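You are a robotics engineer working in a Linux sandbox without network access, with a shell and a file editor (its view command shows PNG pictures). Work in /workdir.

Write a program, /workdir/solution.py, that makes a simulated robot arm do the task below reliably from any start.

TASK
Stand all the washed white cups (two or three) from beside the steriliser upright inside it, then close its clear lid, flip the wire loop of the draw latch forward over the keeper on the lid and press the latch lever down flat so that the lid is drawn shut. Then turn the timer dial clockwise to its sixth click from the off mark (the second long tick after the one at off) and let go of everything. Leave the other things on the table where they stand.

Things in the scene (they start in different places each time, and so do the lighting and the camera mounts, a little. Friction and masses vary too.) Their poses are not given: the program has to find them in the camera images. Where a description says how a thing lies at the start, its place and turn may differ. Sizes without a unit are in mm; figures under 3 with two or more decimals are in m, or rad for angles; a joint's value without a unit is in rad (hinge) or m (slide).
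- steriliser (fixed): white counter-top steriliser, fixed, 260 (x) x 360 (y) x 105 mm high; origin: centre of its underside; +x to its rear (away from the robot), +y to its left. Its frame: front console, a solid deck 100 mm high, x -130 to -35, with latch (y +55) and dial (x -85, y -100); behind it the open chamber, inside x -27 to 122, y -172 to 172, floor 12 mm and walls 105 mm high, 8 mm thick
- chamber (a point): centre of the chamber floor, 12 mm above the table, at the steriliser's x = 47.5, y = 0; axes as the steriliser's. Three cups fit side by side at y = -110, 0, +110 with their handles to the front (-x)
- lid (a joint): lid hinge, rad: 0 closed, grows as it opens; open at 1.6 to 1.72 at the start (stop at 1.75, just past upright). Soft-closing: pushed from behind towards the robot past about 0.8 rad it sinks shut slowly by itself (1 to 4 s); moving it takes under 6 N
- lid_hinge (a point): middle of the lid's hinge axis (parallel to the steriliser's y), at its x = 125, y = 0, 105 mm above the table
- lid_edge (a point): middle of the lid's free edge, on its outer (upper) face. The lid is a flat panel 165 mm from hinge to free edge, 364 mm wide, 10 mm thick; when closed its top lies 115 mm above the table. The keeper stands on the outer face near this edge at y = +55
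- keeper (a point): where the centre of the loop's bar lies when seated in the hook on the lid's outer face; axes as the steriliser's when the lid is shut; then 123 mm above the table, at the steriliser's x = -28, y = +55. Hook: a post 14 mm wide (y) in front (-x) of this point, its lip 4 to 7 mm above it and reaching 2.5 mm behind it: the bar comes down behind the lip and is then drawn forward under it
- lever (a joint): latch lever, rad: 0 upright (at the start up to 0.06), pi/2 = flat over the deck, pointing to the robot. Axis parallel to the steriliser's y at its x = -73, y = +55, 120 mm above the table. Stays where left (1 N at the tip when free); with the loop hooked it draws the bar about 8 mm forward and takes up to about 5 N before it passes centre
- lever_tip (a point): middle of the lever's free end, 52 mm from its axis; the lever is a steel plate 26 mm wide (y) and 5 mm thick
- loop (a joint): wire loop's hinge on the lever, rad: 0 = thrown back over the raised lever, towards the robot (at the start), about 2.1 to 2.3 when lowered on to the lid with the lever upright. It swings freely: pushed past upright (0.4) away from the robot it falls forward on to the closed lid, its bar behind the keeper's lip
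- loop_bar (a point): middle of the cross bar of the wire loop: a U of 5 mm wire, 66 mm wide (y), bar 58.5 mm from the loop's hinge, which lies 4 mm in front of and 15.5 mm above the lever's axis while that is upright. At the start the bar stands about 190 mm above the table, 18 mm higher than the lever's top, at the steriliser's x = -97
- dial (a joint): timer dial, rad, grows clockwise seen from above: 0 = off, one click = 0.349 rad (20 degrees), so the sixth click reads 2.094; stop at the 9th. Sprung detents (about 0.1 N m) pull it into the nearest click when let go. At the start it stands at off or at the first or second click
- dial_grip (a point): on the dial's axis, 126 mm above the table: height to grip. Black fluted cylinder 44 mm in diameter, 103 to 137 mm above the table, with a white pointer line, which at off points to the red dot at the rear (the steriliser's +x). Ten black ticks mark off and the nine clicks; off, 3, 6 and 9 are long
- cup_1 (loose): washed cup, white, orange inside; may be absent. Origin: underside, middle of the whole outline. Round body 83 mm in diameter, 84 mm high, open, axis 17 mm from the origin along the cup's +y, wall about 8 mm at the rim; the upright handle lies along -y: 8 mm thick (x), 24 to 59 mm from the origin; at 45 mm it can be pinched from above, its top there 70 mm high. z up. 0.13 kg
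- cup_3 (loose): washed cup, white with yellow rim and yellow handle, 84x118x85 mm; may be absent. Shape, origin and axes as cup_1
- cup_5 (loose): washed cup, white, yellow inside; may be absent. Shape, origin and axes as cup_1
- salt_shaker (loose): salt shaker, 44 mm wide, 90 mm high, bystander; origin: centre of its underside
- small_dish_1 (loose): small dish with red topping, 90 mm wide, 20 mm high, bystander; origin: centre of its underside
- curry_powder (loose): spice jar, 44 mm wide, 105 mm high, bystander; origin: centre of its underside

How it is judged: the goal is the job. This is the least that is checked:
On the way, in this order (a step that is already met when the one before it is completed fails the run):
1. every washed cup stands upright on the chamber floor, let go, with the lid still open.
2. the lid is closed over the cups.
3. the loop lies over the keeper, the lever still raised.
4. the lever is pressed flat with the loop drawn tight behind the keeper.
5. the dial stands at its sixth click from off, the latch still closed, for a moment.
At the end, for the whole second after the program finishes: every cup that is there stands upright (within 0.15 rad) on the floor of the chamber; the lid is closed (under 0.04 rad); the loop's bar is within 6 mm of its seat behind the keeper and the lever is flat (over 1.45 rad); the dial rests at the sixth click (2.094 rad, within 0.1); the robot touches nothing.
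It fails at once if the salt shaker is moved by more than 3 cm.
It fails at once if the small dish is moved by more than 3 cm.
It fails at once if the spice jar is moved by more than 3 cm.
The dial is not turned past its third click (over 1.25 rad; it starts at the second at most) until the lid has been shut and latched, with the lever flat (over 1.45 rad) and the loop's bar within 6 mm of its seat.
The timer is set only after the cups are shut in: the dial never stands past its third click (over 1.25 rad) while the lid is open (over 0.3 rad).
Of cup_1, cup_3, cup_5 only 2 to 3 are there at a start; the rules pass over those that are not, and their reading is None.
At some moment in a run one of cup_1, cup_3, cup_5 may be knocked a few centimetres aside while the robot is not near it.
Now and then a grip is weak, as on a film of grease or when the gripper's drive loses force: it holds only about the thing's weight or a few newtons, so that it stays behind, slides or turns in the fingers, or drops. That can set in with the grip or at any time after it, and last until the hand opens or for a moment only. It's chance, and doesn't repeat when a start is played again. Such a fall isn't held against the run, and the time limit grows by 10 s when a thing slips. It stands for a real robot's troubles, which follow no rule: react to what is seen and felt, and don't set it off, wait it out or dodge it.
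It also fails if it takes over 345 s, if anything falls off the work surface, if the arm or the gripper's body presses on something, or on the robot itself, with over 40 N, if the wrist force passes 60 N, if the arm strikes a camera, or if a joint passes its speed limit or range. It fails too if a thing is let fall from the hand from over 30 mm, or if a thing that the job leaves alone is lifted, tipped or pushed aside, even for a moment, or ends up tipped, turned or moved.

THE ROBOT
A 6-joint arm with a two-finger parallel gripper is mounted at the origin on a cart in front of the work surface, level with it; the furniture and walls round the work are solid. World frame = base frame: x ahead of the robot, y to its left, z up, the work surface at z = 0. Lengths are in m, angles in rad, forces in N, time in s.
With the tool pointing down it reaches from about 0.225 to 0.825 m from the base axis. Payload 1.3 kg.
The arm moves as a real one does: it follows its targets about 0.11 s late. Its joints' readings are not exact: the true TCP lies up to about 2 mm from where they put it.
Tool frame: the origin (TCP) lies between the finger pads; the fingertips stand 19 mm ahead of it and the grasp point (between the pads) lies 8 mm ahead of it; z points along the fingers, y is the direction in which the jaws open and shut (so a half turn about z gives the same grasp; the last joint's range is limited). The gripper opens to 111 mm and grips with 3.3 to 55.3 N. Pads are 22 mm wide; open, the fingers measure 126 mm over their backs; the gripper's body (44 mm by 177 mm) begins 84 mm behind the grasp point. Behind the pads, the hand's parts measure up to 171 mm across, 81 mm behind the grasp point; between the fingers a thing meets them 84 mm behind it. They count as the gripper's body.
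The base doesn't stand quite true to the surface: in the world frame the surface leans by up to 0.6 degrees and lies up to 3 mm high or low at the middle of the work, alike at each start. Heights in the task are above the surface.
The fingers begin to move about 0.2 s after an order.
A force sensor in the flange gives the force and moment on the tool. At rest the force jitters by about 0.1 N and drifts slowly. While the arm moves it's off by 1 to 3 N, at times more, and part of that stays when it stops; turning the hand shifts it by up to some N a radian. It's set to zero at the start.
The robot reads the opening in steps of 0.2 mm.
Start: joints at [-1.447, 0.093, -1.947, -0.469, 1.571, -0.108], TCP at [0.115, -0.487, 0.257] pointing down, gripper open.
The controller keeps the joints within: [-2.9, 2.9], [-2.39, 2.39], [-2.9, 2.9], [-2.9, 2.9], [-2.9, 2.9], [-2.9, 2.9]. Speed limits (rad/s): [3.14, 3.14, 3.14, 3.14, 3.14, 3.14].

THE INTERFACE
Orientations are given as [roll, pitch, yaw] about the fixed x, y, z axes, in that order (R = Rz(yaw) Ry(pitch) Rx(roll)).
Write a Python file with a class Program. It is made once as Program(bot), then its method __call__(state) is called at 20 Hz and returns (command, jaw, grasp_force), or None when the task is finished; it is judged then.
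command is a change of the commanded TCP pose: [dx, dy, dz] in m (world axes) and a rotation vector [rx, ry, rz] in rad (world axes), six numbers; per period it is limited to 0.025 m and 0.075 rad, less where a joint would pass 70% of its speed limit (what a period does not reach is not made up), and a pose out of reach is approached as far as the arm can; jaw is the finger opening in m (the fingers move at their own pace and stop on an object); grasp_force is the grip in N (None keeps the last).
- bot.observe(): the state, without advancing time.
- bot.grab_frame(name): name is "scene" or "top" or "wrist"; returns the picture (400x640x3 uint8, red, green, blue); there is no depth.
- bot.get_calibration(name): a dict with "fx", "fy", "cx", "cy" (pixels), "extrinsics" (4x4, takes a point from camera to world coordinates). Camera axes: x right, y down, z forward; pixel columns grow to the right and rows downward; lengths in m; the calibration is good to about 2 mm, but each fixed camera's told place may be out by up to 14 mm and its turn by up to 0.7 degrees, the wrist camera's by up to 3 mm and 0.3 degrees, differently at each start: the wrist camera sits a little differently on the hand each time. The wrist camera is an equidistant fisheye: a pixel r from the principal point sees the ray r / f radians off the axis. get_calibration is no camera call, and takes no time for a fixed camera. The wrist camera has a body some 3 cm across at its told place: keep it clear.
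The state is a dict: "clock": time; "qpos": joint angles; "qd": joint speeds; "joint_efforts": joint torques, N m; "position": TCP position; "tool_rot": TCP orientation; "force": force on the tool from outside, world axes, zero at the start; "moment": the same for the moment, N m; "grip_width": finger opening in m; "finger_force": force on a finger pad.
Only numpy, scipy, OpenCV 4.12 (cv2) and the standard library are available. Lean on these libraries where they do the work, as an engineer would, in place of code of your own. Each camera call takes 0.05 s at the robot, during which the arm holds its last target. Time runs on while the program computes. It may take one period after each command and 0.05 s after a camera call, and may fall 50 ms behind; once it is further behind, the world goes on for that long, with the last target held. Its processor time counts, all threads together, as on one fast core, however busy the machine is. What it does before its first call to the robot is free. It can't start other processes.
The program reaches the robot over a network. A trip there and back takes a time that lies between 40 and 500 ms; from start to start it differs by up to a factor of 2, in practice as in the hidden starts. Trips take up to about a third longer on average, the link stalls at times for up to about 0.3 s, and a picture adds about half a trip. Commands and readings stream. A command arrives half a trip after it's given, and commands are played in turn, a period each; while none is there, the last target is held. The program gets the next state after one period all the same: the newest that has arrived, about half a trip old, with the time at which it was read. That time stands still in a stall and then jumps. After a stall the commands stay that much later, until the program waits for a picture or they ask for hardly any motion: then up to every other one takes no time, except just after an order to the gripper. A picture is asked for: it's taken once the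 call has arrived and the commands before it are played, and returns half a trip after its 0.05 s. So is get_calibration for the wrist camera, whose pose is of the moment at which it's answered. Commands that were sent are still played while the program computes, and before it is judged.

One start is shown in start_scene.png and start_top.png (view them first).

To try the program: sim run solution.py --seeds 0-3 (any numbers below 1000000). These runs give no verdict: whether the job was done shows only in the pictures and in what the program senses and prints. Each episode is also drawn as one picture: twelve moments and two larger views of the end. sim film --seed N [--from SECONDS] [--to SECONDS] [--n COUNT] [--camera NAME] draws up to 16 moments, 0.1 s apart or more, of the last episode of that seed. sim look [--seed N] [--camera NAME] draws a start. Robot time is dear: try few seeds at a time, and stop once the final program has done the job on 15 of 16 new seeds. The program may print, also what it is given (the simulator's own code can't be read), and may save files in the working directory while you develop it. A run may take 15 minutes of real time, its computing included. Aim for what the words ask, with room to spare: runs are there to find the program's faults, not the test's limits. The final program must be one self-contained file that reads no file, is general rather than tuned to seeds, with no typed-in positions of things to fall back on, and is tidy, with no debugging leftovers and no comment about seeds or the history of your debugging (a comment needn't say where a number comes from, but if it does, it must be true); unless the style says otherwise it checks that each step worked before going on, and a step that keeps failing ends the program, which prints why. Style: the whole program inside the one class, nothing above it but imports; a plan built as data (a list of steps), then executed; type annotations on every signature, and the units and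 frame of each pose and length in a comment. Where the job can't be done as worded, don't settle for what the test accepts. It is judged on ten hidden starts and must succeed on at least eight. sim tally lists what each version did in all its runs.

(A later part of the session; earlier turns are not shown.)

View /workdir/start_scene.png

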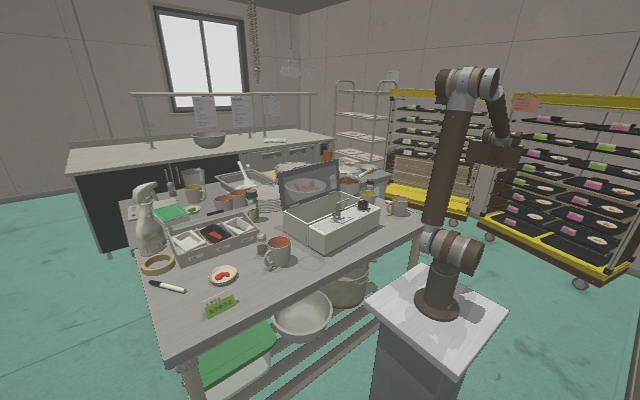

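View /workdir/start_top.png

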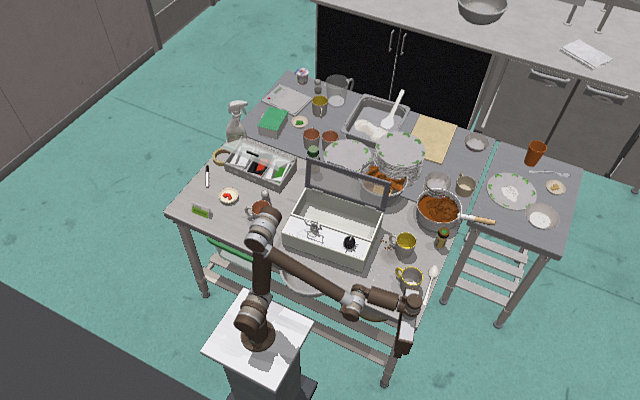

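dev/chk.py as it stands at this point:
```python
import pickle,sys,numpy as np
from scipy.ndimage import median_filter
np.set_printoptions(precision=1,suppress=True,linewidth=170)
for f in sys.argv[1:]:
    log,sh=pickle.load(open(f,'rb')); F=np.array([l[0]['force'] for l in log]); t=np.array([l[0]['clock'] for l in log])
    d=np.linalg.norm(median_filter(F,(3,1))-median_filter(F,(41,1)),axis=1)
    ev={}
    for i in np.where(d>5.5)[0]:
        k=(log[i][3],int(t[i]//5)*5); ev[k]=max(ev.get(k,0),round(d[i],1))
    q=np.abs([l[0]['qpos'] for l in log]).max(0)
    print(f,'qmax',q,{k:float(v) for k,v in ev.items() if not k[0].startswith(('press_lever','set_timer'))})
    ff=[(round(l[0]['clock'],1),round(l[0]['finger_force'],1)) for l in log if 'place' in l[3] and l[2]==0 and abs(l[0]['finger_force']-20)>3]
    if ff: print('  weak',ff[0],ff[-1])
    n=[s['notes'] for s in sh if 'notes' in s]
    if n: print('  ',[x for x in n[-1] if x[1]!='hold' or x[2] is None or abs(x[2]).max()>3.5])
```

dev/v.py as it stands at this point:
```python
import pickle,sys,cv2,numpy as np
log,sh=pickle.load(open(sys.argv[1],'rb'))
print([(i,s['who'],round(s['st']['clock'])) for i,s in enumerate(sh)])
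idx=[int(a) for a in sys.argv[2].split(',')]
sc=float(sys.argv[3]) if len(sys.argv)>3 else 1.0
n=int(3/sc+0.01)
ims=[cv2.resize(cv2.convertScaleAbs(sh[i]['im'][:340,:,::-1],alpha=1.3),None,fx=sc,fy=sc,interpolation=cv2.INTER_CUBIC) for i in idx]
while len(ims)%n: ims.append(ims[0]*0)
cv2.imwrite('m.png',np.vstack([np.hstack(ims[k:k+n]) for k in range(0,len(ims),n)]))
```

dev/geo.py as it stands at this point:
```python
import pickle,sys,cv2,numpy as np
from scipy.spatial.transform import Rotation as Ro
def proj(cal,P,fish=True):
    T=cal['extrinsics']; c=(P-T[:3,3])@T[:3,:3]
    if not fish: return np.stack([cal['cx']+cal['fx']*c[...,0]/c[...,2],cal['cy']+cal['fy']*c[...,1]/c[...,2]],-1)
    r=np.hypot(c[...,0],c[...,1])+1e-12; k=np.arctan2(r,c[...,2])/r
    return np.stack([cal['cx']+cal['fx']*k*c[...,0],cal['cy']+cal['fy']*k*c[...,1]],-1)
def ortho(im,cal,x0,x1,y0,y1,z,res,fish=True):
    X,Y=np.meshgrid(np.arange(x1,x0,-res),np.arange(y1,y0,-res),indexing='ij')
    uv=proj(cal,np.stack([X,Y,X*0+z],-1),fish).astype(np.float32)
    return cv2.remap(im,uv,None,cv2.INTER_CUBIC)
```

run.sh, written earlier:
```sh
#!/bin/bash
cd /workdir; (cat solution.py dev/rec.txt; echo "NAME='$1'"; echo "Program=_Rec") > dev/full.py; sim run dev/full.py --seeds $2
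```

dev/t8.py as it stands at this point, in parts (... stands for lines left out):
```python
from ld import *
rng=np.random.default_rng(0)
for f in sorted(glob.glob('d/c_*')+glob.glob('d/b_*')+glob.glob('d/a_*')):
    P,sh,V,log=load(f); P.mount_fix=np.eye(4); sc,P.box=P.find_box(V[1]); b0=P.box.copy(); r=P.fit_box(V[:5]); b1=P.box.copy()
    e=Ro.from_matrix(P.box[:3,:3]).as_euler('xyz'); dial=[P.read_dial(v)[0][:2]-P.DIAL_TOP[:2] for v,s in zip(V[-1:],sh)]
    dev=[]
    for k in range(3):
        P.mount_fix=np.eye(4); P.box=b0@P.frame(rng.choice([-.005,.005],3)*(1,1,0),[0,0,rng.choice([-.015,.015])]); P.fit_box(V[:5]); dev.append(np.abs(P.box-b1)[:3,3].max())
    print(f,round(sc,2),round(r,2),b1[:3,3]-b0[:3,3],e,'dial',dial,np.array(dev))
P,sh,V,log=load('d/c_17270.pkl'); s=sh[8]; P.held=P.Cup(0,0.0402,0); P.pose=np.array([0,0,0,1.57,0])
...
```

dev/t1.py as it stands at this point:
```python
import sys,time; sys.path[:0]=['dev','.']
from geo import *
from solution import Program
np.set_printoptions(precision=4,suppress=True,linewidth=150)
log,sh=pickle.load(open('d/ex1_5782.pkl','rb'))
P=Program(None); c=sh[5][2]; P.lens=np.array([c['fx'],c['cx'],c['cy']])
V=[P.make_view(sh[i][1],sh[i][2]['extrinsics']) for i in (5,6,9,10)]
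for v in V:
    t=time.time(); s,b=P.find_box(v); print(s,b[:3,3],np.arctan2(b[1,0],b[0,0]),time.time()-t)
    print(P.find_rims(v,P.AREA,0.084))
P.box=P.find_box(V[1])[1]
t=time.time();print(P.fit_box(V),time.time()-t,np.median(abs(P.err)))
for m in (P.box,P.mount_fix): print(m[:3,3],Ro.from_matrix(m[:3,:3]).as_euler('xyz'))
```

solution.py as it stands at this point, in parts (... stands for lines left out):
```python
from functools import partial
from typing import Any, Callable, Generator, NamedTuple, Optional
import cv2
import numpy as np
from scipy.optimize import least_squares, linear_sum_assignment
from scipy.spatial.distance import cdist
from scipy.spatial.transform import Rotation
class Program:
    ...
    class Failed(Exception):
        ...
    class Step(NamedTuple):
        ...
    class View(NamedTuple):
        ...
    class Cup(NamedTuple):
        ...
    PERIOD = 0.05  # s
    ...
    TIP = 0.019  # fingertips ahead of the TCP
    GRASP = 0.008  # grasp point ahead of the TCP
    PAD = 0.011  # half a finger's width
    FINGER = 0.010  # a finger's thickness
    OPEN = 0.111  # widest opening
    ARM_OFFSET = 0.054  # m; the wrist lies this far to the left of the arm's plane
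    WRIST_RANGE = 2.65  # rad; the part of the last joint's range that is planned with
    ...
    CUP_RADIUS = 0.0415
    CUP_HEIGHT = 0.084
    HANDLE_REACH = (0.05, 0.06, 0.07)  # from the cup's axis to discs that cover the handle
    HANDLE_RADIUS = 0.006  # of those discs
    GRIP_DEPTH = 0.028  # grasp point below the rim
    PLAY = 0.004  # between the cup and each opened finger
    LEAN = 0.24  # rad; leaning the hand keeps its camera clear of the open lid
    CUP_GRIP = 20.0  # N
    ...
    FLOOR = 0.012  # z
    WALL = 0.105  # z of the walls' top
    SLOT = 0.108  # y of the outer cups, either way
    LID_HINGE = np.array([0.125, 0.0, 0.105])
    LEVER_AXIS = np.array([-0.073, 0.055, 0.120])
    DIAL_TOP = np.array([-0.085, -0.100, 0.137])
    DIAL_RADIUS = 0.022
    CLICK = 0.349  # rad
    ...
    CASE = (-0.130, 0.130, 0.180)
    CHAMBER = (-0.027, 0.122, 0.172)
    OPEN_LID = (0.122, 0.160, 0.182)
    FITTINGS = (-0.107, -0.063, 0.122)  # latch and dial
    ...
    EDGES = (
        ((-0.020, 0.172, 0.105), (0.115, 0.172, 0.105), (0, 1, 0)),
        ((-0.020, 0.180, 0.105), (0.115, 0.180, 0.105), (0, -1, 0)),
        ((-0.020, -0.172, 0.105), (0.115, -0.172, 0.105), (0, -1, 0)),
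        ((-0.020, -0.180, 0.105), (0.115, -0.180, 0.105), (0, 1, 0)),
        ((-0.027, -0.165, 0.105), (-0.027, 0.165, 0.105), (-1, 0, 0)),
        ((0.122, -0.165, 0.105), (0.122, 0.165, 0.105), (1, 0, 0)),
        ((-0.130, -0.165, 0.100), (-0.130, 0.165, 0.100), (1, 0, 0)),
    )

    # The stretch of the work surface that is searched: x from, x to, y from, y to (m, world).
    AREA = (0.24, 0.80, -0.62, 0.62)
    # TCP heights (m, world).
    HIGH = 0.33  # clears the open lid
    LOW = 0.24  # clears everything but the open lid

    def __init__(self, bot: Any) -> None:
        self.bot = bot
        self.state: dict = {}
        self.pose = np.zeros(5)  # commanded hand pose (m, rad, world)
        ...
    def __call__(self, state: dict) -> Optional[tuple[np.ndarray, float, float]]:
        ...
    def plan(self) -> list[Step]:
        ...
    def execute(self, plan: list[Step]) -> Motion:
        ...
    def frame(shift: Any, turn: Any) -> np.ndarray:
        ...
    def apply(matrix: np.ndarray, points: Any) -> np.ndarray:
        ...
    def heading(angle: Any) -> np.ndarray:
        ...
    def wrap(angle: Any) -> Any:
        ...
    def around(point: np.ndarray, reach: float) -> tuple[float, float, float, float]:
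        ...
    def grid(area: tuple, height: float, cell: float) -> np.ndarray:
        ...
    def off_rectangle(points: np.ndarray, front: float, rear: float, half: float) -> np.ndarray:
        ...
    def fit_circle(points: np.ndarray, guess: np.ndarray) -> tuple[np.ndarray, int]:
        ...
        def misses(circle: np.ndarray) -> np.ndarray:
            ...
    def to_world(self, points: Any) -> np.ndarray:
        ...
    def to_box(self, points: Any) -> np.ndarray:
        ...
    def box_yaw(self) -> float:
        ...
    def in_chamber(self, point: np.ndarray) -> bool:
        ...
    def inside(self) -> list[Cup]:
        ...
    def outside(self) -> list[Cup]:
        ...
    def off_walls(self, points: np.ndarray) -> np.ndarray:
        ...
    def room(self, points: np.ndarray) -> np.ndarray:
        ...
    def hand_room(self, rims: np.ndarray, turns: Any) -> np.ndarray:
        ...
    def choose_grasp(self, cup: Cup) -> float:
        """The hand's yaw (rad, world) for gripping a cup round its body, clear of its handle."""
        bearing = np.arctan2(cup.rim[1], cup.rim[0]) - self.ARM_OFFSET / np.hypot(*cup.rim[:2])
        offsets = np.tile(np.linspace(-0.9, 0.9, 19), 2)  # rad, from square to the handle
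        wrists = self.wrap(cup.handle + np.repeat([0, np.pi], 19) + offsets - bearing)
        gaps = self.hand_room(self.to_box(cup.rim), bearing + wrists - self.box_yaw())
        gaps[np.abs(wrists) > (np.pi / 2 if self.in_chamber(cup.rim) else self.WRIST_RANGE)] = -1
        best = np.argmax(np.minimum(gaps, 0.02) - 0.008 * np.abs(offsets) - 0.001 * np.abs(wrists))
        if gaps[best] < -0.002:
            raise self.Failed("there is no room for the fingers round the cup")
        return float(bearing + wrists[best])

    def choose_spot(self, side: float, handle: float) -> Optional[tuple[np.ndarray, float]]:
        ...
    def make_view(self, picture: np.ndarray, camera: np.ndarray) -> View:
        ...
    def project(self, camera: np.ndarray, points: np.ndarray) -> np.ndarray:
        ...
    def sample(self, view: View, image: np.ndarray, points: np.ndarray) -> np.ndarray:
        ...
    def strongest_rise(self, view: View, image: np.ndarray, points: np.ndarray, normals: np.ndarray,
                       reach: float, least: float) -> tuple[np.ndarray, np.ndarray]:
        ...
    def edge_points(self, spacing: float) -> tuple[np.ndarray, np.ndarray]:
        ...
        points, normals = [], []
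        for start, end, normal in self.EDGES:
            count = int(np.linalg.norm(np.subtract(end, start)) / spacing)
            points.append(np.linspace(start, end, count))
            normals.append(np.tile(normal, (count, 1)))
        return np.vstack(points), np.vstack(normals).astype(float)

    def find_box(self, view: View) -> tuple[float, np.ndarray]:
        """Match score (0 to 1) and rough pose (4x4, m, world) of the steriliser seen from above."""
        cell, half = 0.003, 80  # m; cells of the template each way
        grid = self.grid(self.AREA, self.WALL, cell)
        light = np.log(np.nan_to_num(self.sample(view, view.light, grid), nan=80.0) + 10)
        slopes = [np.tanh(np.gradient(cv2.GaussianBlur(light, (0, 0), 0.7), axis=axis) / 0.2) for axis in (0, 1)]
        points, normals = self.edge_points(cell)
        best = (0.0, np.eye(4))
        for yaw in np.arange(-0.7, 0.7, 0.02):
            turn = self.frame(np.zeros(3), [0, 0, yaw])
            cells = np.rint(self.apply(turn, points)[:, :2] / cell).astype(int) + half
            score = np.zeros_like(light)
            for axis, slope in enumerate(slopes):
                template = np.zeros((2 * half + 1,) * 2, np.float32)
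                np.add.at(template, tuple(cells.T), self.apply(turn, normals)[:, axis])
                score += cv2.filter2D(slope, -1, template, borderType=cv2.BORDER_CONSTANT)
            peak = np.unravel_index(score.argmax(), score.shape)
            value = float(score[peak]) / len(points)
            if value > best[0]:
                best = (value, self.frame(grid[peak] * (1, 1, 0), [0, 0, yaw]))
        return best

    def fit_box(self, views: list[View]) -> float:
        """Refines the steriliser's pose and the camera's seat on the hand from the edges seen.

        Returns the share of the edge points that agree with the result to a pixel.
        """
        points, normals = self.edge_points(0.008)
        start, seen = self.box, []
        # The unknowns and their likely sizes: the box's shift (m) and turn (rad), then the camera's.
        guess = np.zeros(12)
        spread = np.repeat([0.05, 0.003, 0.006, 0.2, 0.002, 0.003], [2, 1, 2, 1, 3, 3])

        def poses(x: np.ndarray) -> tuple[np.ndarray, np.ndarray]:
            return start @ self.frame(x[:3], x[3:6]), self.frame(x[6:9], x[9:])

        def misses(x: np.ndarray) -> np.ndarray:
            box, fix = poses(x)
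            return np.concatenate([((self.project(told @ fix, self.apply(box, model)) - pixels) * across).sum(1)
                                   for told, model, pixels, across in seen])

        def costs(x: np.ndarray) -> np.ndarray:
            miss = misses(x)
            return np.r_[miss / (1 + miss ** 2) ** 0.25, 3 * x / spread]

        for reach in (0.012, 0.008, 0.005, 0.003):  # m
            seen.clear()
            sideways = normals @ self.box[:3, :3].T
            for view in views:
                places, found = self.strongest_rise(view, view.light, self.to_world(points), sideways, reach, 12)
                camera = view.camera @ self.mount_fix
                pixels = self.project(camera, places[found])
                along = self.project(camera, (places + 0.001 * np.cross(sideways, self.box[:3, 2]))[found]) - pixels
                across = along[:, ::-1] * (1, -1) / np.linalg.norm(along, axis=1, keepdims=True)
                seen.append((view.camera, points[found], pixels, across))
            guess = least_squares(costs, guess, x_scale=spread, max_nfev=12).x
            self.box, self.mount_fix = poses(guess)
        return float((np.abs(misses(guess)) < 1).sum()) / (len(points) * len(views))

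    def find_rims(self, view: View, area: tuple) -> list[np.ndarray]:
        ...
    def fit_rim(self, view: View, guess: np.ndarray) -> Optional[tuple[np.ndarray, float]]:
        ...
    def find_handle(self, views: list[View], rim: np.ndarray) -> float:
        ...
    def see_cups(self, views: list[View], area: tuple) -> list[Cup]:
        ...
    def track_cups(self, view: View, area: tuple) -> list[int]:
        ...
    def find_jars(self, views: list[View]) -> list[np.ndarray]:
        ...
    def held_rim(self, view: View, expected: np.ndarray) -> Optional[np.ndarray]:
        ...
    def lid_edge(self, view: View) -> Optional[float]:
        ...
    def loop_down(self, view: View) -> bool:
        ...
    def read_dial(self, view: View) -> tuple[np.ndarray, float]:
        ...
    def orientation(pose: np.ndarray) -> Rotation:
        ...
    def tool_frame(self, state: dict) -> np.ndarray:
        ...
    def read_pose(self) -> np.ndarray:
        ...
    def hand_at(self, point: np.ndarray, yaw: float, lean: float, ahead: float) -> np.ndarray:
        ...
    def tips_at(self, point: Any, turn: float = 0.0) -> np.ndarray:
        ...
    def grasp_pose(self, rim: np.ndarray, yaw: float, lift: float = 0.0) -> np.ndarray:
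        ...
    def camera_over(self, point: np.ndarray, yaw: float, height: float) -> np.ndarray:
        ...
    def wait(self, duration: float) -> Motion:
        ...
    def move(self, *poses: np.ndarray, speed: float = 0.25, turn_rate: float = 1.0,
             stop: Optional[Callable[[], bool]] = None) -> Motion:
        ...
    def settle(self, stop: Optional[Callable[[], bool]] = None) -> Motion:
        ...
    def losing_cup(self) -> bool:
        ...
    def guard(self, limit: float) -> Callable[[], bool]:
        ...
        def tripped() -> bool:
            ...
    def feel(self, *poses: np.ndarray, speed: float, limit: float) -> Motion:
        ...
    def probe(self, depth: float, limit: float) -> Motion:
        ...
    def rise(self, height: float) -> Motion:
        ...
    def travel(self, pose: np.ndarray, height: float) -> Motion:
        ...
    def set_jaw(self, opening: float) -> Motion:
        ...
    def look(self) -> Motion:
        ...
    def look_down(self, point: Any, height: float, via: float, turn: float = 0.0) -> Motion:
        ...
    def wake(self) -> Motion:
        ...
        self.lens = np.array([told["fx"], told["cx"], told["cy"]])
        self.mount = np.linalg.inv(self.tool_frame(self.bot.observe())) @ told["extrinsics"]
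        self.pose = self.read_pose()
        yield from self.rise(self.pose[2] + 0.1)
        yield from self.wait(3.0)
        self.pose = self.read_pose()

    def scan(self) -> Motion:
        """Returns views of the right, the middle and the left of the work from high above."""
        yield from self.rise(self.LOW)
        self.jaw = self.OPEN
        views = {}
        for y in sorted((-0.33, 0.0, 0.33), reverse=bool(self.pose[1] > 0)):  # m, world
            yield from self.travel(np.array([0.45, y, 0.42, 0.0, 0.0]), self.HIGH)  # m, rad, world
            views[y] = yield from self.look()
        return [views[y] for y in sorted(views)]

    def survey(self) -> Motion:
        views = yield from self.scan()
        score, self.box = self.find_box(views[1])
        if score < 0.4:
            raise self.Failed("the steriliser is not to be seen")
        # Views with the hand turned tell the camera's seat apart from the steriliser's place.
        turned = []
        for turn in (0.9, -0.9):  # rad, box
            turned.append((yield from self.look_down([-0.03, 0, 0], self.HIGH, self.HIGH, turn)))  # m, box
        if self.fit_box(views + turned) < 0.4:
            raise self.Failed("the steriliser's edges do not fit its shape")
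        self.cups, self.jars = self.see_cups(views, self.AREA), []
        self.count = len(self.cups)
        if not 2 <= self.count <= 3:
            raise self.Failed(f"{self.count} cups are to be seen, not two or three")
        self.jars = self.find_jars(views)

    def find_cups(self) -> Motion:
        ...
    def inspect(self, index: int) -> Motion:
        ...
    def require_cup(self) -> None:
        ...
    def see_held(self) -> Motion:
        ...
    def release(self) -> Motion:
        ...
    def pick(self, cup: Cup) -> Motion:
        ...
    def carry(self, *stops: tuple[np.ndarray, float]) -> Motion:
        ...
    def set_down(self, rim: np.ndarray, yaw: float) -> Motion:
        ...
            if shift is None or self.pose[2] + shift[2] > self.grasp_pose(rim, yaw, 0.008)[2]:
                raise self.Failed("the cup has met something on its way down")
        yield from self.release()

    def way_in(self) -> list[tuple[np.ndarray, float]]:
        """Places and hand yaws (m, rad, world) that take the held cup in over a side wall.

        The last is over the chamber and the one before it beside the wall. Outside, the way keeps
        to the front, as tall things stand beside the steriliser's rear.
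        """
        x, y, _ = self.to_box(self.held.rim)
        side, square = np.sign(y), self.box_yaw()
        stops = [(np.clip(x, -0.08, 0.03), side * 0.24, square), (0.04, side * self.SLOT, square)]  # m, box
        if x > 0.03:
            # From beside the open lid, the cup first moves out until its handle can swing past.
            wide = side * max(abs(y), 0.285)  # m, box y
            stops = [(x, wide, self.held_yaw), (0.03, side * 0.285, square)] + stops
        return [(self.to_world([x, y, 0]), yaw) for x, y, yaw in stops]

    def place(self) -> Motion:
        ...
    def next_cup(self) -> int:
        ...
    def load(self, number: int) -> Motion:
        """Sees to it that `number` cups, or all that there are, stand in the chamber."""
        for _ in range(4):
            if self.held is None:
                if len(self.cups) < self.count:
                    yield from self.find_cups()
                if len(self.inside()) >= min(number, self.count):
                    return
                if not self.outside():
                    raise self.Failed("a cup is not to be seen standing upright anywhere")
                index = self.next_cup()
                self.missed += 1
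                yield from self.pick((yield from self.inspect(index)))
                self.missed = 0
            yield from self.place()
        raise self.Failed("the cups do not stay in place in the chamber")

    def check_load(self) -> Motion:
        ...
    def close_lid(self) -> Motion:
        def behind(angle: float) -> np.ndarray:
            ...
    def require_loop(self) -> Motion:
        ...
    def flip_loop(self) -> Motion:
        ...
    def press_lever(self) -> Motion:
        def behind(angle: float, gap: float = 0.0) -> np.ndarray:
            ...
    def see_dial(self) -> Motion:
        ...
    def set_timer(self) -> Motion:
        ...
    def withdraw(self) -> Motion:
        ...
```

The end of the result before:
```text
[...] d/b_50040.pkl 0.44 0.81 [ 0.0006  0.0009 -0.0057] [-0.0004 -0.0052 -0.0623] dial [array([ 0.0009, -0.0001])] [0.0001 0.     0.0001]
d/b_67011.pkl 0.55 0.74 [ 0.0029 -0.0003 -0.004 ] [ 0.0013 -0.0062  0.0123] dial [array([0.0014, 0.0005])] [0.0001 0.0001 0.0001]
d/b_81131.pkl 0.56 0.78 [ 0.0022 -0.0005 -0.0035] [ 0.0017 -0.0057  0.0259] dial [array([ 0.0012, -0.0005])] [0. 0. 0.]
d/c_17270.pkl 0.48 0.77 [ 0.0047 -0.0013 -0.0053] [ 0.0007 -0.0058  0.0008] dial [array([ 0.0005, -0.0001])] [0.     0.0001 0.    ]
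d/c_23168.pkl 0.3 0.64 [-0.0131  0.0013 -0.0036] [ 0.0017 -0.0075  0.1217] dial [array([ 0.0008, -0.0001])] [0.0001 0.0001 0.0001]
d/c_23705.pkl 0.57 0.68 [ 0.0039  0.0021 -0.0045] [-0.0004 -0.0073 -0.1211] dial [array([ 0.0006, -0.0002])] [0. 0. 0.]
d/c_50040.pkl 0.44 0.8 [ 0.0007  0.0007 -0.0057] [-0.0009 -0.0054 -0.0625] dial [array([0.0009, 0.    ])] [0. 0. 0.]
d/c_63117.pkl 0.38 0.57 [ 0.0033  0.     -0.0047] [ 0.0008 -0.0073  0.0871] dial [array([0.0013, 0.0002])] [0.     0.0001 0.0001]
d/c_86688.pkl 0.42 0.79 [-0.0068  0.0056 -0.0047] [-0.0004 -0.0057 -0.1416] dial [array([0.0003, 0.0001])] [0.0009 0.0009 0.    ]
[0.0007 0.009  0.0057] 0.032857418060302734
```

```bash
cd /workdir; python3 - <<'E'
s=open('solution.py').read()
a=s.index("    def find_box(self"); b=s.index("    def fit_box(self")
s=s[:a]+'''    def find_box(self, views: list[View]) -> tuple[float, np.ndarray]:
        """Match score (0 to 1) and rough pose (4x4, m, world) of the steriliser seen from above."""
        cell, half = 0.003, 80  # m; cells of the template each way
        grid = self.grid(self.AREA, self.WALL, cell)
        # Only what lies at the walls' height falls on the same cells in all the views.
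        lights = np.log([np.nan_to_num(self.sample(view, view.light, grid), nan=80.0) + 10 for view in views])
        slopes = [np.tanh(np.gradient(lights, axis=axis) / 0.3).mean(0) for axis in (1, 2)]
        black = np.clip(np.median(lights) - lights.max(0) - 0.4, 0, 0.5) / 0.5
        black = cv2.blur(black, (9, 9))
        points, normals = self.edge_points(cell)
        best = (0.0, np.eye(4))
        for yaw in np.arange(-0.7, 0.7, 0.02):
            turn = self.frame(np.zeros(3), [0, 0, yaw])
            cells = np.rint(self.apply(turn, points)[:, :2] / cell).astype(int) + half
            dial = np.rint(self.apply(turn, self.DIAL_TOP)[:2] / cell).astype(int)
            score = 0.2 * np.roll(black, -dial, (0, 1))
            for axis, slope in enumerate(slopes):
                template = np.zeros((2 * half + 1,) * 2, np.float32)
                np.add.at(template, tuple(cells.T), 0.8 * self.apply(turn, normals)[:, axis] / len(points))
                score += cv2.filter2D(slope, -1, template, borderType=cv2.BORDER_CONSTANT)
            peak = np.unravel_index(score.argmax(), score.shape)
            if score[peak] > best[0]:
                best = (float(score[peak]), self.frame(grid[peak] * (1, 1, 0), [0, 0, yaw]))
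        return best

'''+s[b:]
s=s.replace("self.find_box(views[1])\n        if score < 0.4:","self.find_box(views)\n        if score < 0.15:")
open('solution.py','w').write(s)
E
sed -i 's/P.find_box(V\[1\])/P.find_box(V[:3])/' dev/t8.py; python3 dev/t8.py
```

```text
d/a_57829.pkl 0.45 0.69 [ 0.0021  0.0004 -0.0039] [-0.0001 -0.0075  0.1044] dial [array([ 0.001 , -0.0021])] [0.0001 0.0001 0.    ]
d/a_59990.pkl 0.34 0.7 [ 0.0003 -0.0015 -0.0038] [ 0.0002 -0.0058 -0.0711] dial [array([0.0004, 0.0004])] [0. 0. 0.]
d/b_07016.pkl 0.47 0.64 [ 0.0011  0.0017 -0.0033] [ 0.0007 -0.0093 -0.035 ] dial [array([ 0.0011, -0.0007])] [0. 0. 0.]
d/b_22312.pkl 0.34 0.68 [ 0.0027 -0.0004 -0.0068] [ 0.0011 -0.0077  0.0376] dial [array([ 0.0013, -0.0005])] [0.0001 0.0001 0.0001]
d/b_23705.pkl 0.44 0.71 [ 0.0037  0.0023 -0.0043] [-0.     -0.0073 -0.1217] dial [array([ 0.0008, -0.0004])] [0.0001 0.     0.    ]
d/b_50040.pkl 0.38 0.81 [ 0.0006  0.0009 -0.0057] [-0.0004 -0.0052 -0.0623] dial [array([ 0.0009, -0.0001])] [0.0001 0.     0.0001]
d/b_67011.pkl 0.55 0.74 [ 0.0029 -0.0003 -0.004 ] [ 0.0013 -0.0062  0.0123] dial [array([0.0014, 0.0005])] [0.0001 0.0001 0.0001]
d/b_81131.pkl 0.5 0.78 [ 0.0022 -0.0005 -0.0035] [ 0.0017 -0.0057  0.0259] dial [array([ 0.0012, -0.0005])] [0. 0. 0.]
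d/c_17270.pkl 0.41 0.77 [ 0.0047 -0.0013 -0.0053] [ 0.0007 -0.0058  0.0008] dial [array([ 0.0005, -0.0001])] [0.     0.0001 0.    ]
d/c_23168.pkl 0.29 0.64 [-0.0012  0.0044 -0.0035] [ 0.0021 -0.0074  0.1215] dial [array([ 0.0008, -0.0001])] [0.0001 0.     0.0001]
d/c_23705.pkl 0.43 0.68 [ 0.0039  0.0021 -0.0045] [-0.0004 -0.0073 -0.1211] dial [array([ 0.0006, -0.0002])] [0. 0. 0.]
d/c_50040.pkl 0.39 0.8 [ 0.0007  0.0007 -0.0057] [-0.0009 -0.0054 -0.0625] dial [array([0.0009, 0.    ])] [0. 0. 0.]
d/c_63117.pkl 0.41 0.57 [ 0.0033  0.     -0.0047] [ 0.0008 -0.0073  0.0871] dial [array([0.0013, 0.0002])] [0.     0.0001 0.0001]
d/c_86688.pkl 0.37 0.79 [ 0.0022  0.0026 -0.0047] [-0.0004 -0.0059 -0.1414] dial [array([0.0004, 0.0001])] [0. 0. 0.]
[0.0007 0.009  0.0057] 0.046430110931396484
```

```bash
cd /workdir; cat > dev/injA.txt <<'E'
NAME='iA'
class Program(_Rec):
    n=0
    def plan(s): return super().plan()[:6]
    def set_down(s,rim,yaw):
        if s.n==1:
            s.n=2; print('INJECT drop over slot'); s.jaw=0.1; yield from s.wait(0.6); s.jaw=0
        yield from super().set_down(rim,yaw)
    def losing_cup(s):
        if s.n==0 and s.held is not None and s.pose[2]>0.2 and s.pose[3]<1.0:
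            s.n=0.5; s.t=s.state['clock']; s.jaw=0.1; print('INJECT drop over table')
        if s.n==0.5 and s.state['clock']>s.t+0.5: s.n=1; s.jaw=0
        return super().losing_cup()
E
cat > dev/injB.txt <<'E'
NAME='iB'
class Program(_Rec):
    n=0
    def plan(s): return super().plan()[:6]
    def set_down(s,rim,yaw):
        if s.n==0:
            s.n=1; print('INJECT misplaced'); rim=s.to_world([0.04,0.045,0.096]); yield from s.carry((rim,yaw))
        yield from super().set_down(rim,yaw)
    def next_cup(s):
        if len(s.inside())==2 and s.n==1:
            s.n=2; print('INJECT no pre-check'); return [i for i,c in enumerate(s.cups) if not s.in_chamber(c.rim)][0]
        return super().next_cup()
    def withdraw(s):
        yield from super().withdraw()
E
cat solution.py dev/rec.txt dev/injA.txt > dev/iA.py; cat solution.py dev/rec.txt dev/injB.txt > dev/iB.py; sim run dev/iA.py --seeds 11; sim run dev/iB.py --seeds 9; python3 dev/chk.py d/i*.pkl
```

```text
seed 11: ran (145.33 s, 1.6 s of it while the program computed)
  peaks (forces smoothed over 0.04 s; joint_speed as a share of its limit): {'wrist_N': 6.66, 'joint_speed': 0.37}
  printed:
    26 grasp [-0.151   0.3483] handle 1.50 yaw 1.50 gap 0.050
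    INJECT drop over table
    37 s: try 1 to load the first cup: the cup has slipped out of the hand.
    52 grasp [ 0.1805 -0.2626] handle 1.61 yaw 1.61 gap 0.033
    INJECT drop over slot
    67 spot [ 0.031 -0.108] 0.0
    68 s: try 2 to load the first cup: the cup has slipped out of the hand.
    83 grasp [-0.0998 -0.3817] handle 1.26 yaw -1.88 gap 0.175
    95 spot [ 0.061 -0.108] 0.0
    118 s: try 1 to load the second cup: a cup is not to be seen standing upright anywhere.
    124 s: try 2 to load the second cup: a cup is not to be seen standing upright anywhere.
    130 s: try 3 to load the second cup: a cup is not to be seen standing upright anywhere.
    137 s: try 4 to load the second cup: a cup is not to be seen standing upright anywhere.
    143 s: try 5 to load the second cup: a cup is not to be seen standing upright anywhere.
    Giving up: could not load the second cup, because a cup is not to be seen standing upright anywhere.
    tag 86688
seed 11 drawn, picture: /workdir/pics/film_19_11.png
1 run
seed 9: ran (178.27 s, 2.69 s of it while the program computed)
  peaks (forces smoothed over 0.04 s; joint_speed as a share of its limit): {'wrist_N': 6.83, 'joint_speed': 0.38}
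  printed:
    26 grasp [-0.0928  0.2492] handle 1.40 yaw 1.40 gap 0.035
    INJECT misplaced
    39 spot [0.04  0.045] 0.0
    58 grasp [-0.1748 -0.2762] handle 2.06 yaw -1.08 gap 0.059
    70 spot [ 0.061 -0.108] 0.0
    INJECT no pre-check
    86 grasp [-0.0011 -0.384 ] handle 1.33 yaw -1.82 gap 0.057
    102 spot [-0.0003 -0.3839] -1.94
    109 s: try 1 to load the third cup, if any: a cup in the chamber stands in the way.
    118 grasp [0.041 0.046] handle 0.14 yaw 0.14 gap 0.031
    128 spot [0.031 0.108] 0.0
    144 grasp [-0.0002 -0.3849] handle 1.33 yaw -1.82 gap 0.055
    158 spot [ 0.061 -0.   ] 0.0
    Done after 176 s: 3 cups shut in, timer set.
    tag 23168
seed 9 drawn, picture: /workdir/pics/film_20_9.png
1 run
d/iA_86688.pkl qmax [1.5 0.9 2.3 1.4 1.8 2.1] {('load/place/set_down/set_down/set_down/release/set_jaw', 100): 6.5}
  weak (36.1, 7.2) (67.7, 0.0)
   [(66.7, 'hold', None, 0.099384, 0.0)]
d/iB_23168.pkl qmax [1.5 0.8 2.4 1.6 1.8 1.2] {('load/place/set_down/set_down/set_down/release/set_jaw', 45): 5.9, ('load/place/set_down/set_down/set_down/release/set_jaw', 75): 5.6, ('load/place/set_down/set_down/set_down/release/set_jaw', 130): 5.9, ('load/place/set_down/set_down/set_down/release/set_jaw', 160): 5.7}
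   []
```

```bash
cd /workdir; sim film --seed 11 --from 35.4 --to 37.2 --n 12 --camera wrist;  sim film --seed 11 --from 66 --to 68 --n 12 --camera wrist; python3 dev/v.py d/iA_86688.pkl 9,10,11,17,18,19,26,27,28
```

View /workdir/m.png

```text
picture: /workdir/pics/part_2_11.png
picture: /workdir/pics/part_3_11.png
[(0, 'scan', 7), (1, 'scan', 10), (2, 'scan', 12), (3, 'look_down', 15), (4, 'look_down', 19), (5, 'inspect', 23), (6, 'inspect', 26), (7, 'pick', 29), (8, 'see_held', 34), (9, 'scan', 40), (10, 'scan', 43), (11, 'scan', 45), (12, 'inspect', 50), (13, 'inspect', 52), (14, 'pick', 57), (15, 'see_held', 62), (16, 'see_held', 67), (17, 'scan', 71), (18, 'scan', 74), (19, 'scan', 76), (20, 'inspect', 81), (21, 'inspect', 84), (22, 'pick', 87), (23, 'see_held', 91), (24, 'see_held', 96), (25, 'look_down', 105), (26, 'scan', 108), (27, 'scan', 110), (28, 'scan', 113), (29, 'scan', 114), (30, 'scan', 116), (31, 'scan', 119), (32, 'scan', 120), (33, 'scan', 122), (34, 'scan', 125), (35, 'scan', 126), (36, 'scan', 128), (37, 'scan', 131), (38, 'scan', 132), (39, 'scan', 134), (40, 'scan', 137), (41, 'scan', 138), (42, 'scan', 141), (43, 'scan', 143)]
```

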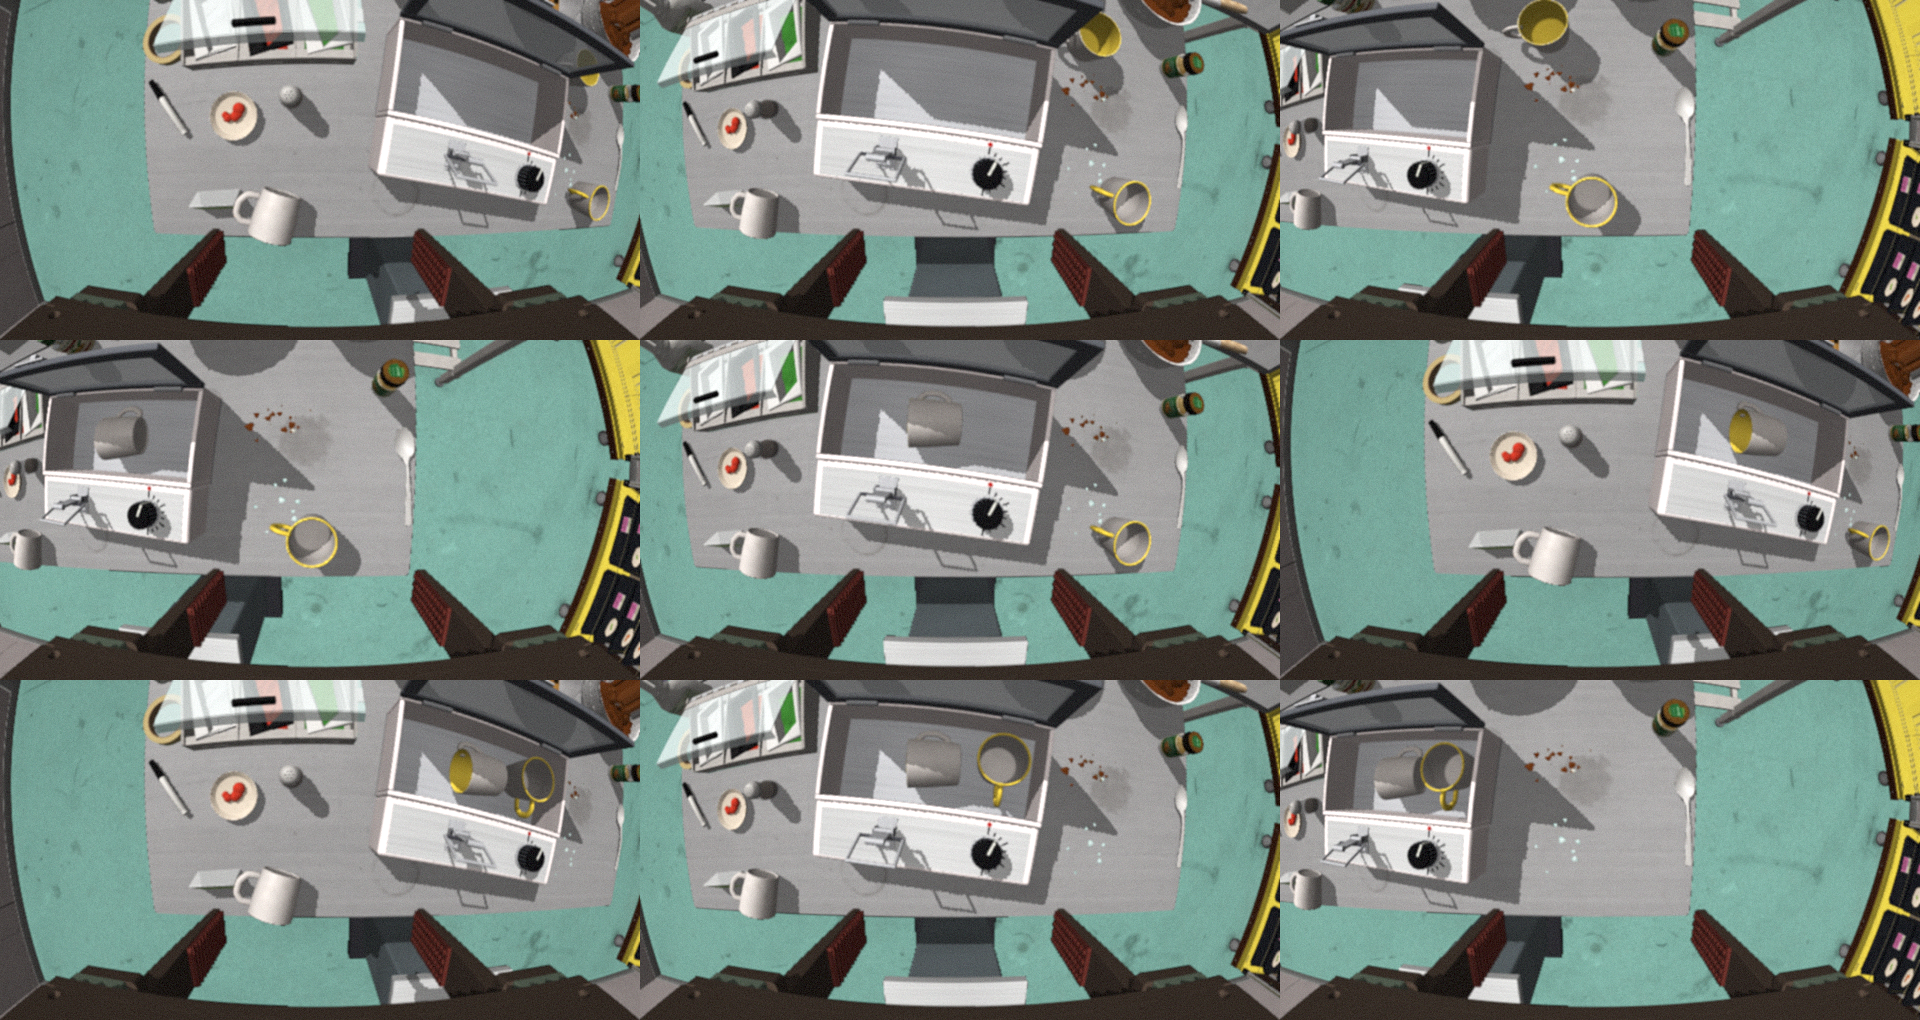

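```bash
cd /workdir; for s in $(seq 20 49); do sim look --seed $s --camera top; done | awk '{print $2}' > dev/looks.txt; cat > dev/t9.py <<'E'
from geo import *
log,sh=pickle.load(open('d/ex1_5782.pkl','rb')); cal=sh[0][2]
o=[]
for f in open('dev/looks.txt').read().split():
    im=ortho(cv2.imread(f),cal,0.25,0.85,-0.6,0.65,0.084,0.0035,False); im[(np.array([.15,.35,.55])/.0035).astype(int),::4]=(0,0,255); o.append(im)
cv2.imwrite('m.png',np.vstack([np.hstack(o[k:k+5]) for k in range(0,30,5)]))
E
python3 dev/t9.py
```

View /workdir/m.png

View /workdir/pics/part_3_11.png

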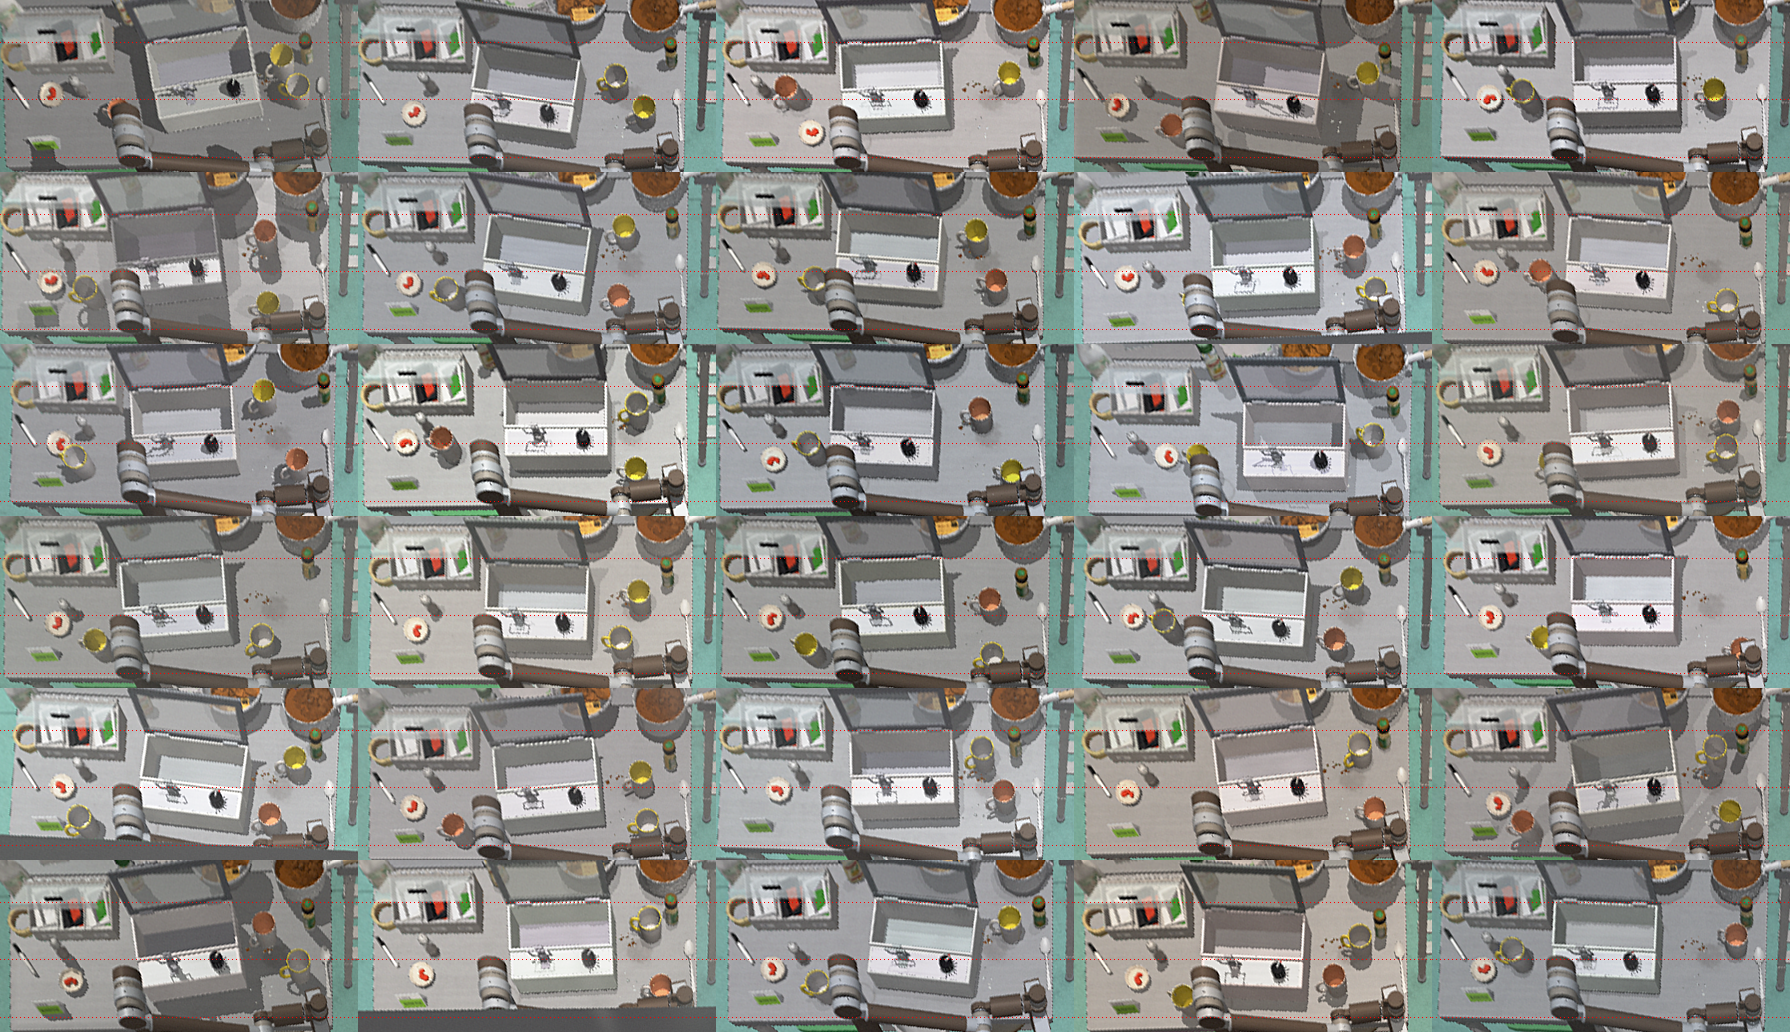

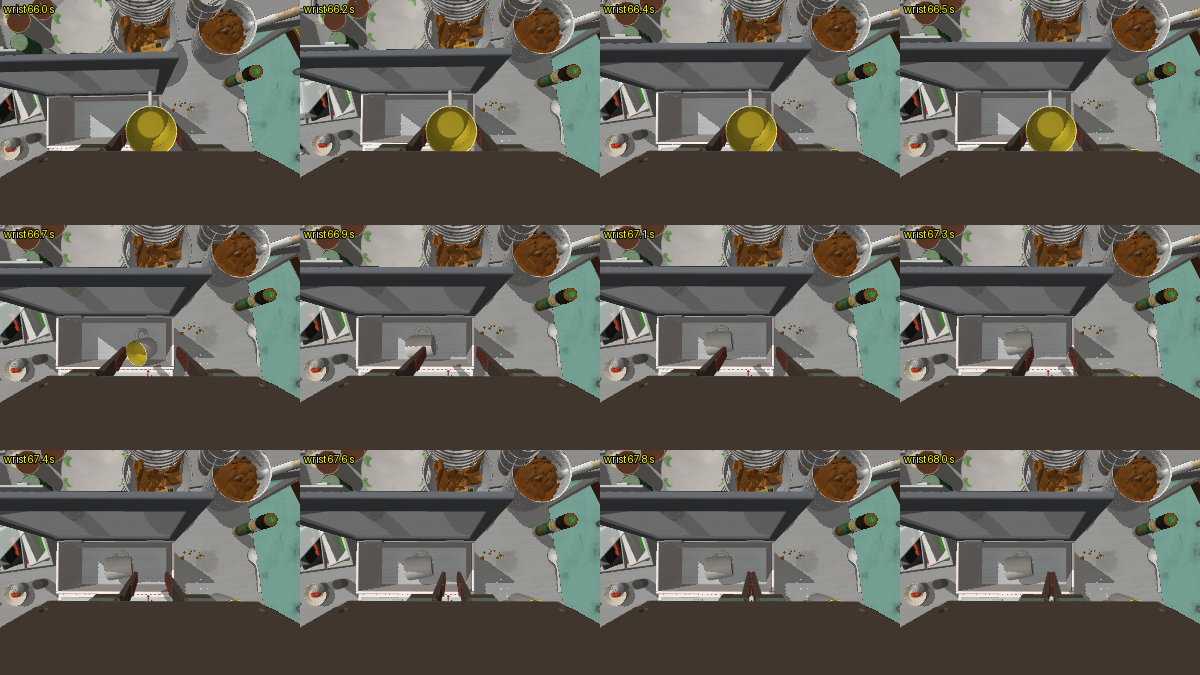

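```bash
cd /workdir; python3 - <<'E'
s=open('solution.py').read()
def rep(a,b):
    global s
    assert s.count(a)==1, a
    s=s.replace(a,b)
a=s.index("    def scan(self"); b=s.index("        if score < 0.15")
s=s[:a]+'''    def scan(self) -> Motion:
        """Returns the views from all the viewpoints, in their order."""
        yield from self.rise(self.LOW)
        self.jaw = self.OPEN
        views = {}
        for x, y in self.VIEWPOINTS[::1 if self.pose[1] > 0 else -1]:
            yield from self.travel(np.array([x, y, self.OVERVIEW, 0.0, 0.0]), self.HIGH)
            views[x, y] = yield from self.look()
        return [views[point] for point in self.VIEWPOINTS]

    def survey(self) -> Motion:
        views = yield from self.scan()
        fronts = views[:3]
        score, self.box = self.find_box(fronts)
'''+s[b:]
rep("self.fit_box(views + turned)","self.fit_box(fronts + turned)")
rep("self.find_jars(views)\n","self.find_jars(fronts)\n")
rep('''    # TCP heights (m, world).
''','''    # TCP x and y to search it from (m, world); the last sees past the open lid.
    VIEWPOINTS = ((0.45, 0.33), (0.45, 0.0), (0.47, -0.31), (0.57, -0.40))
    # TCP heights (m, world).
    OVERVIEW = 0.42
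''')
rep('''        best = np.argmax(np.minimum(gaps, 0.02) - 0.008 * np.abs(offsets) - 0.001 * np.abs(wrists))
''','''        merit = np.minimum(gaps, 0.02) - 0.05 * (gaps < 0.003) - 0.008 * np.abs(offsets) - 0.001 * np.abs(wrists)
        if self.to_box(cup.rim)[1] > self.CASE[2]:
            # Tall things stand to the left of the steriliser's rear: the hand's body keeps forward.
            yaws = bearing + wrists
            rearmost = cup.rim[0] + 0.089 * np.abs(np.sin(yaws)) + np.maximum(-0.05 * np.cos(yaws), 0)  # m, world x
            merit -= 0.5 * np.maximum(rearmost - self.box[0, 3] - 0.05, 0)
        best = merit.argmax()
''')
rep('''        The last is over the chamber and the one before it beside the wall. Outside, the way keeps
        to the front, as tall things stand beside the steriliser's rear.
''','''        The last is over the chamber and the one before it beside the wall. On the left the way
        keeps to the front, as tall things stand beside the steriliser's rear there.
''')
rep('''        stops = [(np.clip(x, -0.08, 0.03), side * 0.24, square), (0.04, side * self.SLOT, square)]  # m, box
        if x > 0.03:
            # From beside the open lid, the cup first moves out until its handle can swing past.
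            wide = side * max(abs(y), 0.285)  # m, box y
            stops = [(x, wide, self.held_yaw), (0.03, side * 0.285, square)] + stops
''','''        entry = -0.08 if side > 0 else np.clip(x, -0.08, 0.03)  # m, box x
        stops = [(entry, side * 0.24, square), (0.04, side * self.SLOT, square)]  # m, box
        if side < 0 and x > entry > 0:
            # From beside the open lid, the cup first moves out until its handle can swing past.
            wide = -0.285  # m, box y
            stops = [(x, min(y, wide), self.held_yaw), (entry, wide, square)] + stops
''')
rep('''                if len(self.inside()) >= min(number, self.count):
                    return
                if not self.outside():
                    raise self.Failed("a cup is not to be seen standing upright anywhere")
''','''                if len(self.cups) < self.count:
                    raise self.Failed("a cup has fallen over or is out of sight")
                if len(self.inside()) >= min(number, self.count):
                    return
''')
open('solution.py','w').write(s)
E
dev/run.sh e 22,24,49,20; python3 dev/chk.py d/e_*.pkl
```

```text
seed 22: ran (138.99 s, 1.6 s of it while the program computed)
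  peaks (forces smoothed over 0.04 s; joint_speed as a share of its limit): {'wrist_N': 15.29, 'joint_speed': 0.4}
  printed:
    30 grasp [0.0025 0.3784] handle 2.23 yaw -0.91 gap 0.041
    42 spot [0.061 0.108] 0.0
    60 grasp [ 0.0199 -0.4079] handle 3.00 yaw -0.14 gap 0.071
    73 spot [ 0.061 -0.108] 0.0
    final [array([ 0.0619, -0.1069]), array([0.0612, 0.1087])] box [ 0.5535  0.0265 -0.0054] 0.07 jars [array([ 0.694, -0.462]), array([0.552, 0.516]), array([0.658, 0.272])]
    Done after 137 s: 2 cups shut in, timer set.
    tag 42603
seed 24: ran (148.02 s, 1.81 s of it while the program computed)
  peaks (forces smoothed over 0.04 s; joint_speed as a share of its limit): {'wrist_N': 15.41, 'joint_speed': 0.38}
  printed:
    28 grasp [-0.0437  0.3614] handle 1.33 yaw 1.33 gap 0.027
    32 s: try 1 to load the first cup: the cup has moved.
    48 grasp [-0.0486 -0.3066] handle 1.61 yaw -1.54 gap 0.107
    59 spot [ 0.061 -0.108] 0.0
    74 grasp [-0.032   0.2991] handle 1.26 yaw 1.26 gap 0.082
    88 spot [0.031 0.108] 0.0
    final [array([0.0305, 0.1097]), array([ 0.0628, -0.1078])] box [ 0.5552 -0.0168 -0.006 ] 0.04 jars [array([ 0.68 , -0.414]), array([0.572, 0.42 ]), array([0.532, 0.384])]
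    Done after 146 s: 2 cups shut in, timer set.
    tag 68332
seed 49: ran (140.76 s, 1.44 s of it while the program computed)
  peaks (forces smoothed over 0.04 s; joint_speed as a share of its limit): {'wrist_N': 17.23, 'joint_speed': 0.36}
  printed:
    28 grasp [-0.0382  0.3249] handle 1.68 yaw -1.27 gap 0.036
    41 spot [0.061 0.108] 0.0
    62 grasp [ 0.0547 -0.4557] handle 1.15 yaw -1.99 gap 0.024
    79 spot [ 0.061 -0.108] 0.0
    final [array([ 0.0617, -0.1074]), array([0.0606, 0.1099])] box [ 0.5393  0.0463 -0.0044] -0.01 jars [array([ 0.684, -0.44 ]), array([0.546, 0.464]), array([0.658, 0.272])]
    Done after 139 s: 2 cups shut in, timer set.
    tag 00110
seed 20: ran (171.02 s, 2.27 s of it while the program computed)
  peaks (forces smoothed over 0.04 s; joint_speed as a share of its limit): {'wrist_N': 16.01, 'joint_speed': 0.37}
  printed:
    29 grasp [-0.0634  0.3133] handle 1.40 yaw 1.40 gap 0.098
    41 spot [0.031 0.108] 0.0
    58 grasp [ 0.0253 -0.28  ] handle 2.20 yaw -0.94 gap 0.023
    72 spot [ 0.061 -0.108] 0.0
    89 grasp [-0.0889 -0.3176] handle 1.36 yaw -1.78 gap 0.069
    104 spot [0.061 0.   ] 0.0
    final [array([0.0318, 0.1119]), array([ 0.0609, -0.0002]), array([ 0.063 , -0.1044])] box [ 0.5594 -0.0785 -0.0044] 0.15 jars [array([ 0.662, -0.434]), array([0.556, 0.374]), array([0.66, 0.27])]
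    150 s: try 1 to press the lever flat: the loop does not lie over the keeper.
    159 s: try 2 to press the lever flat: the loop does not lie over the keeper.
    168 s: try 3 to press the lever flat: the loop does not lie over the keeper.
    Giving up: could not press the lever flat, because the loop does not lie over the keeper.
    tag 47023
seed 20 drawn, picture: /workdir/pics/film_24_20.png
seed 22 drawn, picture: /workdir/pics/film_24_22.png
seed 24 drawn, picture: /workdir/pics/film_24_24.png
seed 49 drawn, picture: /workdir/pics/film_24_49.png
4 run
d/e_00110.pkl qmax [1.5 0.8 2.4 1.4 1.7 1.9] {('load/place/set_down/set_down/release/set_jaw', 50): 5.8}
   [(108.2, 'lid', 0.001500000000000002), (109.2, 'lid', 0.0015000000000000022), (126.2, 'dial', 2.0156837087451214), (137.1, 'dial', 5.938256480152208)]
d/e_42603.pkl qmax [1.5 0.8 2.3 1.3 1.7 1.6] {('load/place/set_down/set_down/release/set_jaw', 45): 5.6}
   [(107.5, 'lid', 0.00025000000000001654), (108.6, 'lid', 0.0005000000000000332), (124.5, 'dial', 2.001292611948383), (135.5, 'dial', 5.998745421775178)]
d/e_47023.pkl qmax [1.5 0.8 2.3 1.4 1.8 1.4] {('load/place/set_down/set_down/release/set_jaw', 45): 5.7, ('load/place/set_down/set_down/release/set_jaw', 110): 5.5}
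   [(134.8, 'lid', 0.001750000000000034), (135.8, 'lid', 0.0019999999999999614)]
d/e_68332.pkl qmax [1.5 0.7 2.3 1.4 1.8 1.2] {('load/place/set_down/set_down/release/set_jaw', 65): 5.7, ('load/place/set_down/set_down/release/set_jaw', 90): 5.5}
   [(117.6, 'lid', -0.0020000000000000157), (118.7, 'lid', -0.0020000000000000157), (134.2, 'dial', 1.985952207546053), (144.6, 'dial', 5.964489219492226)]
```

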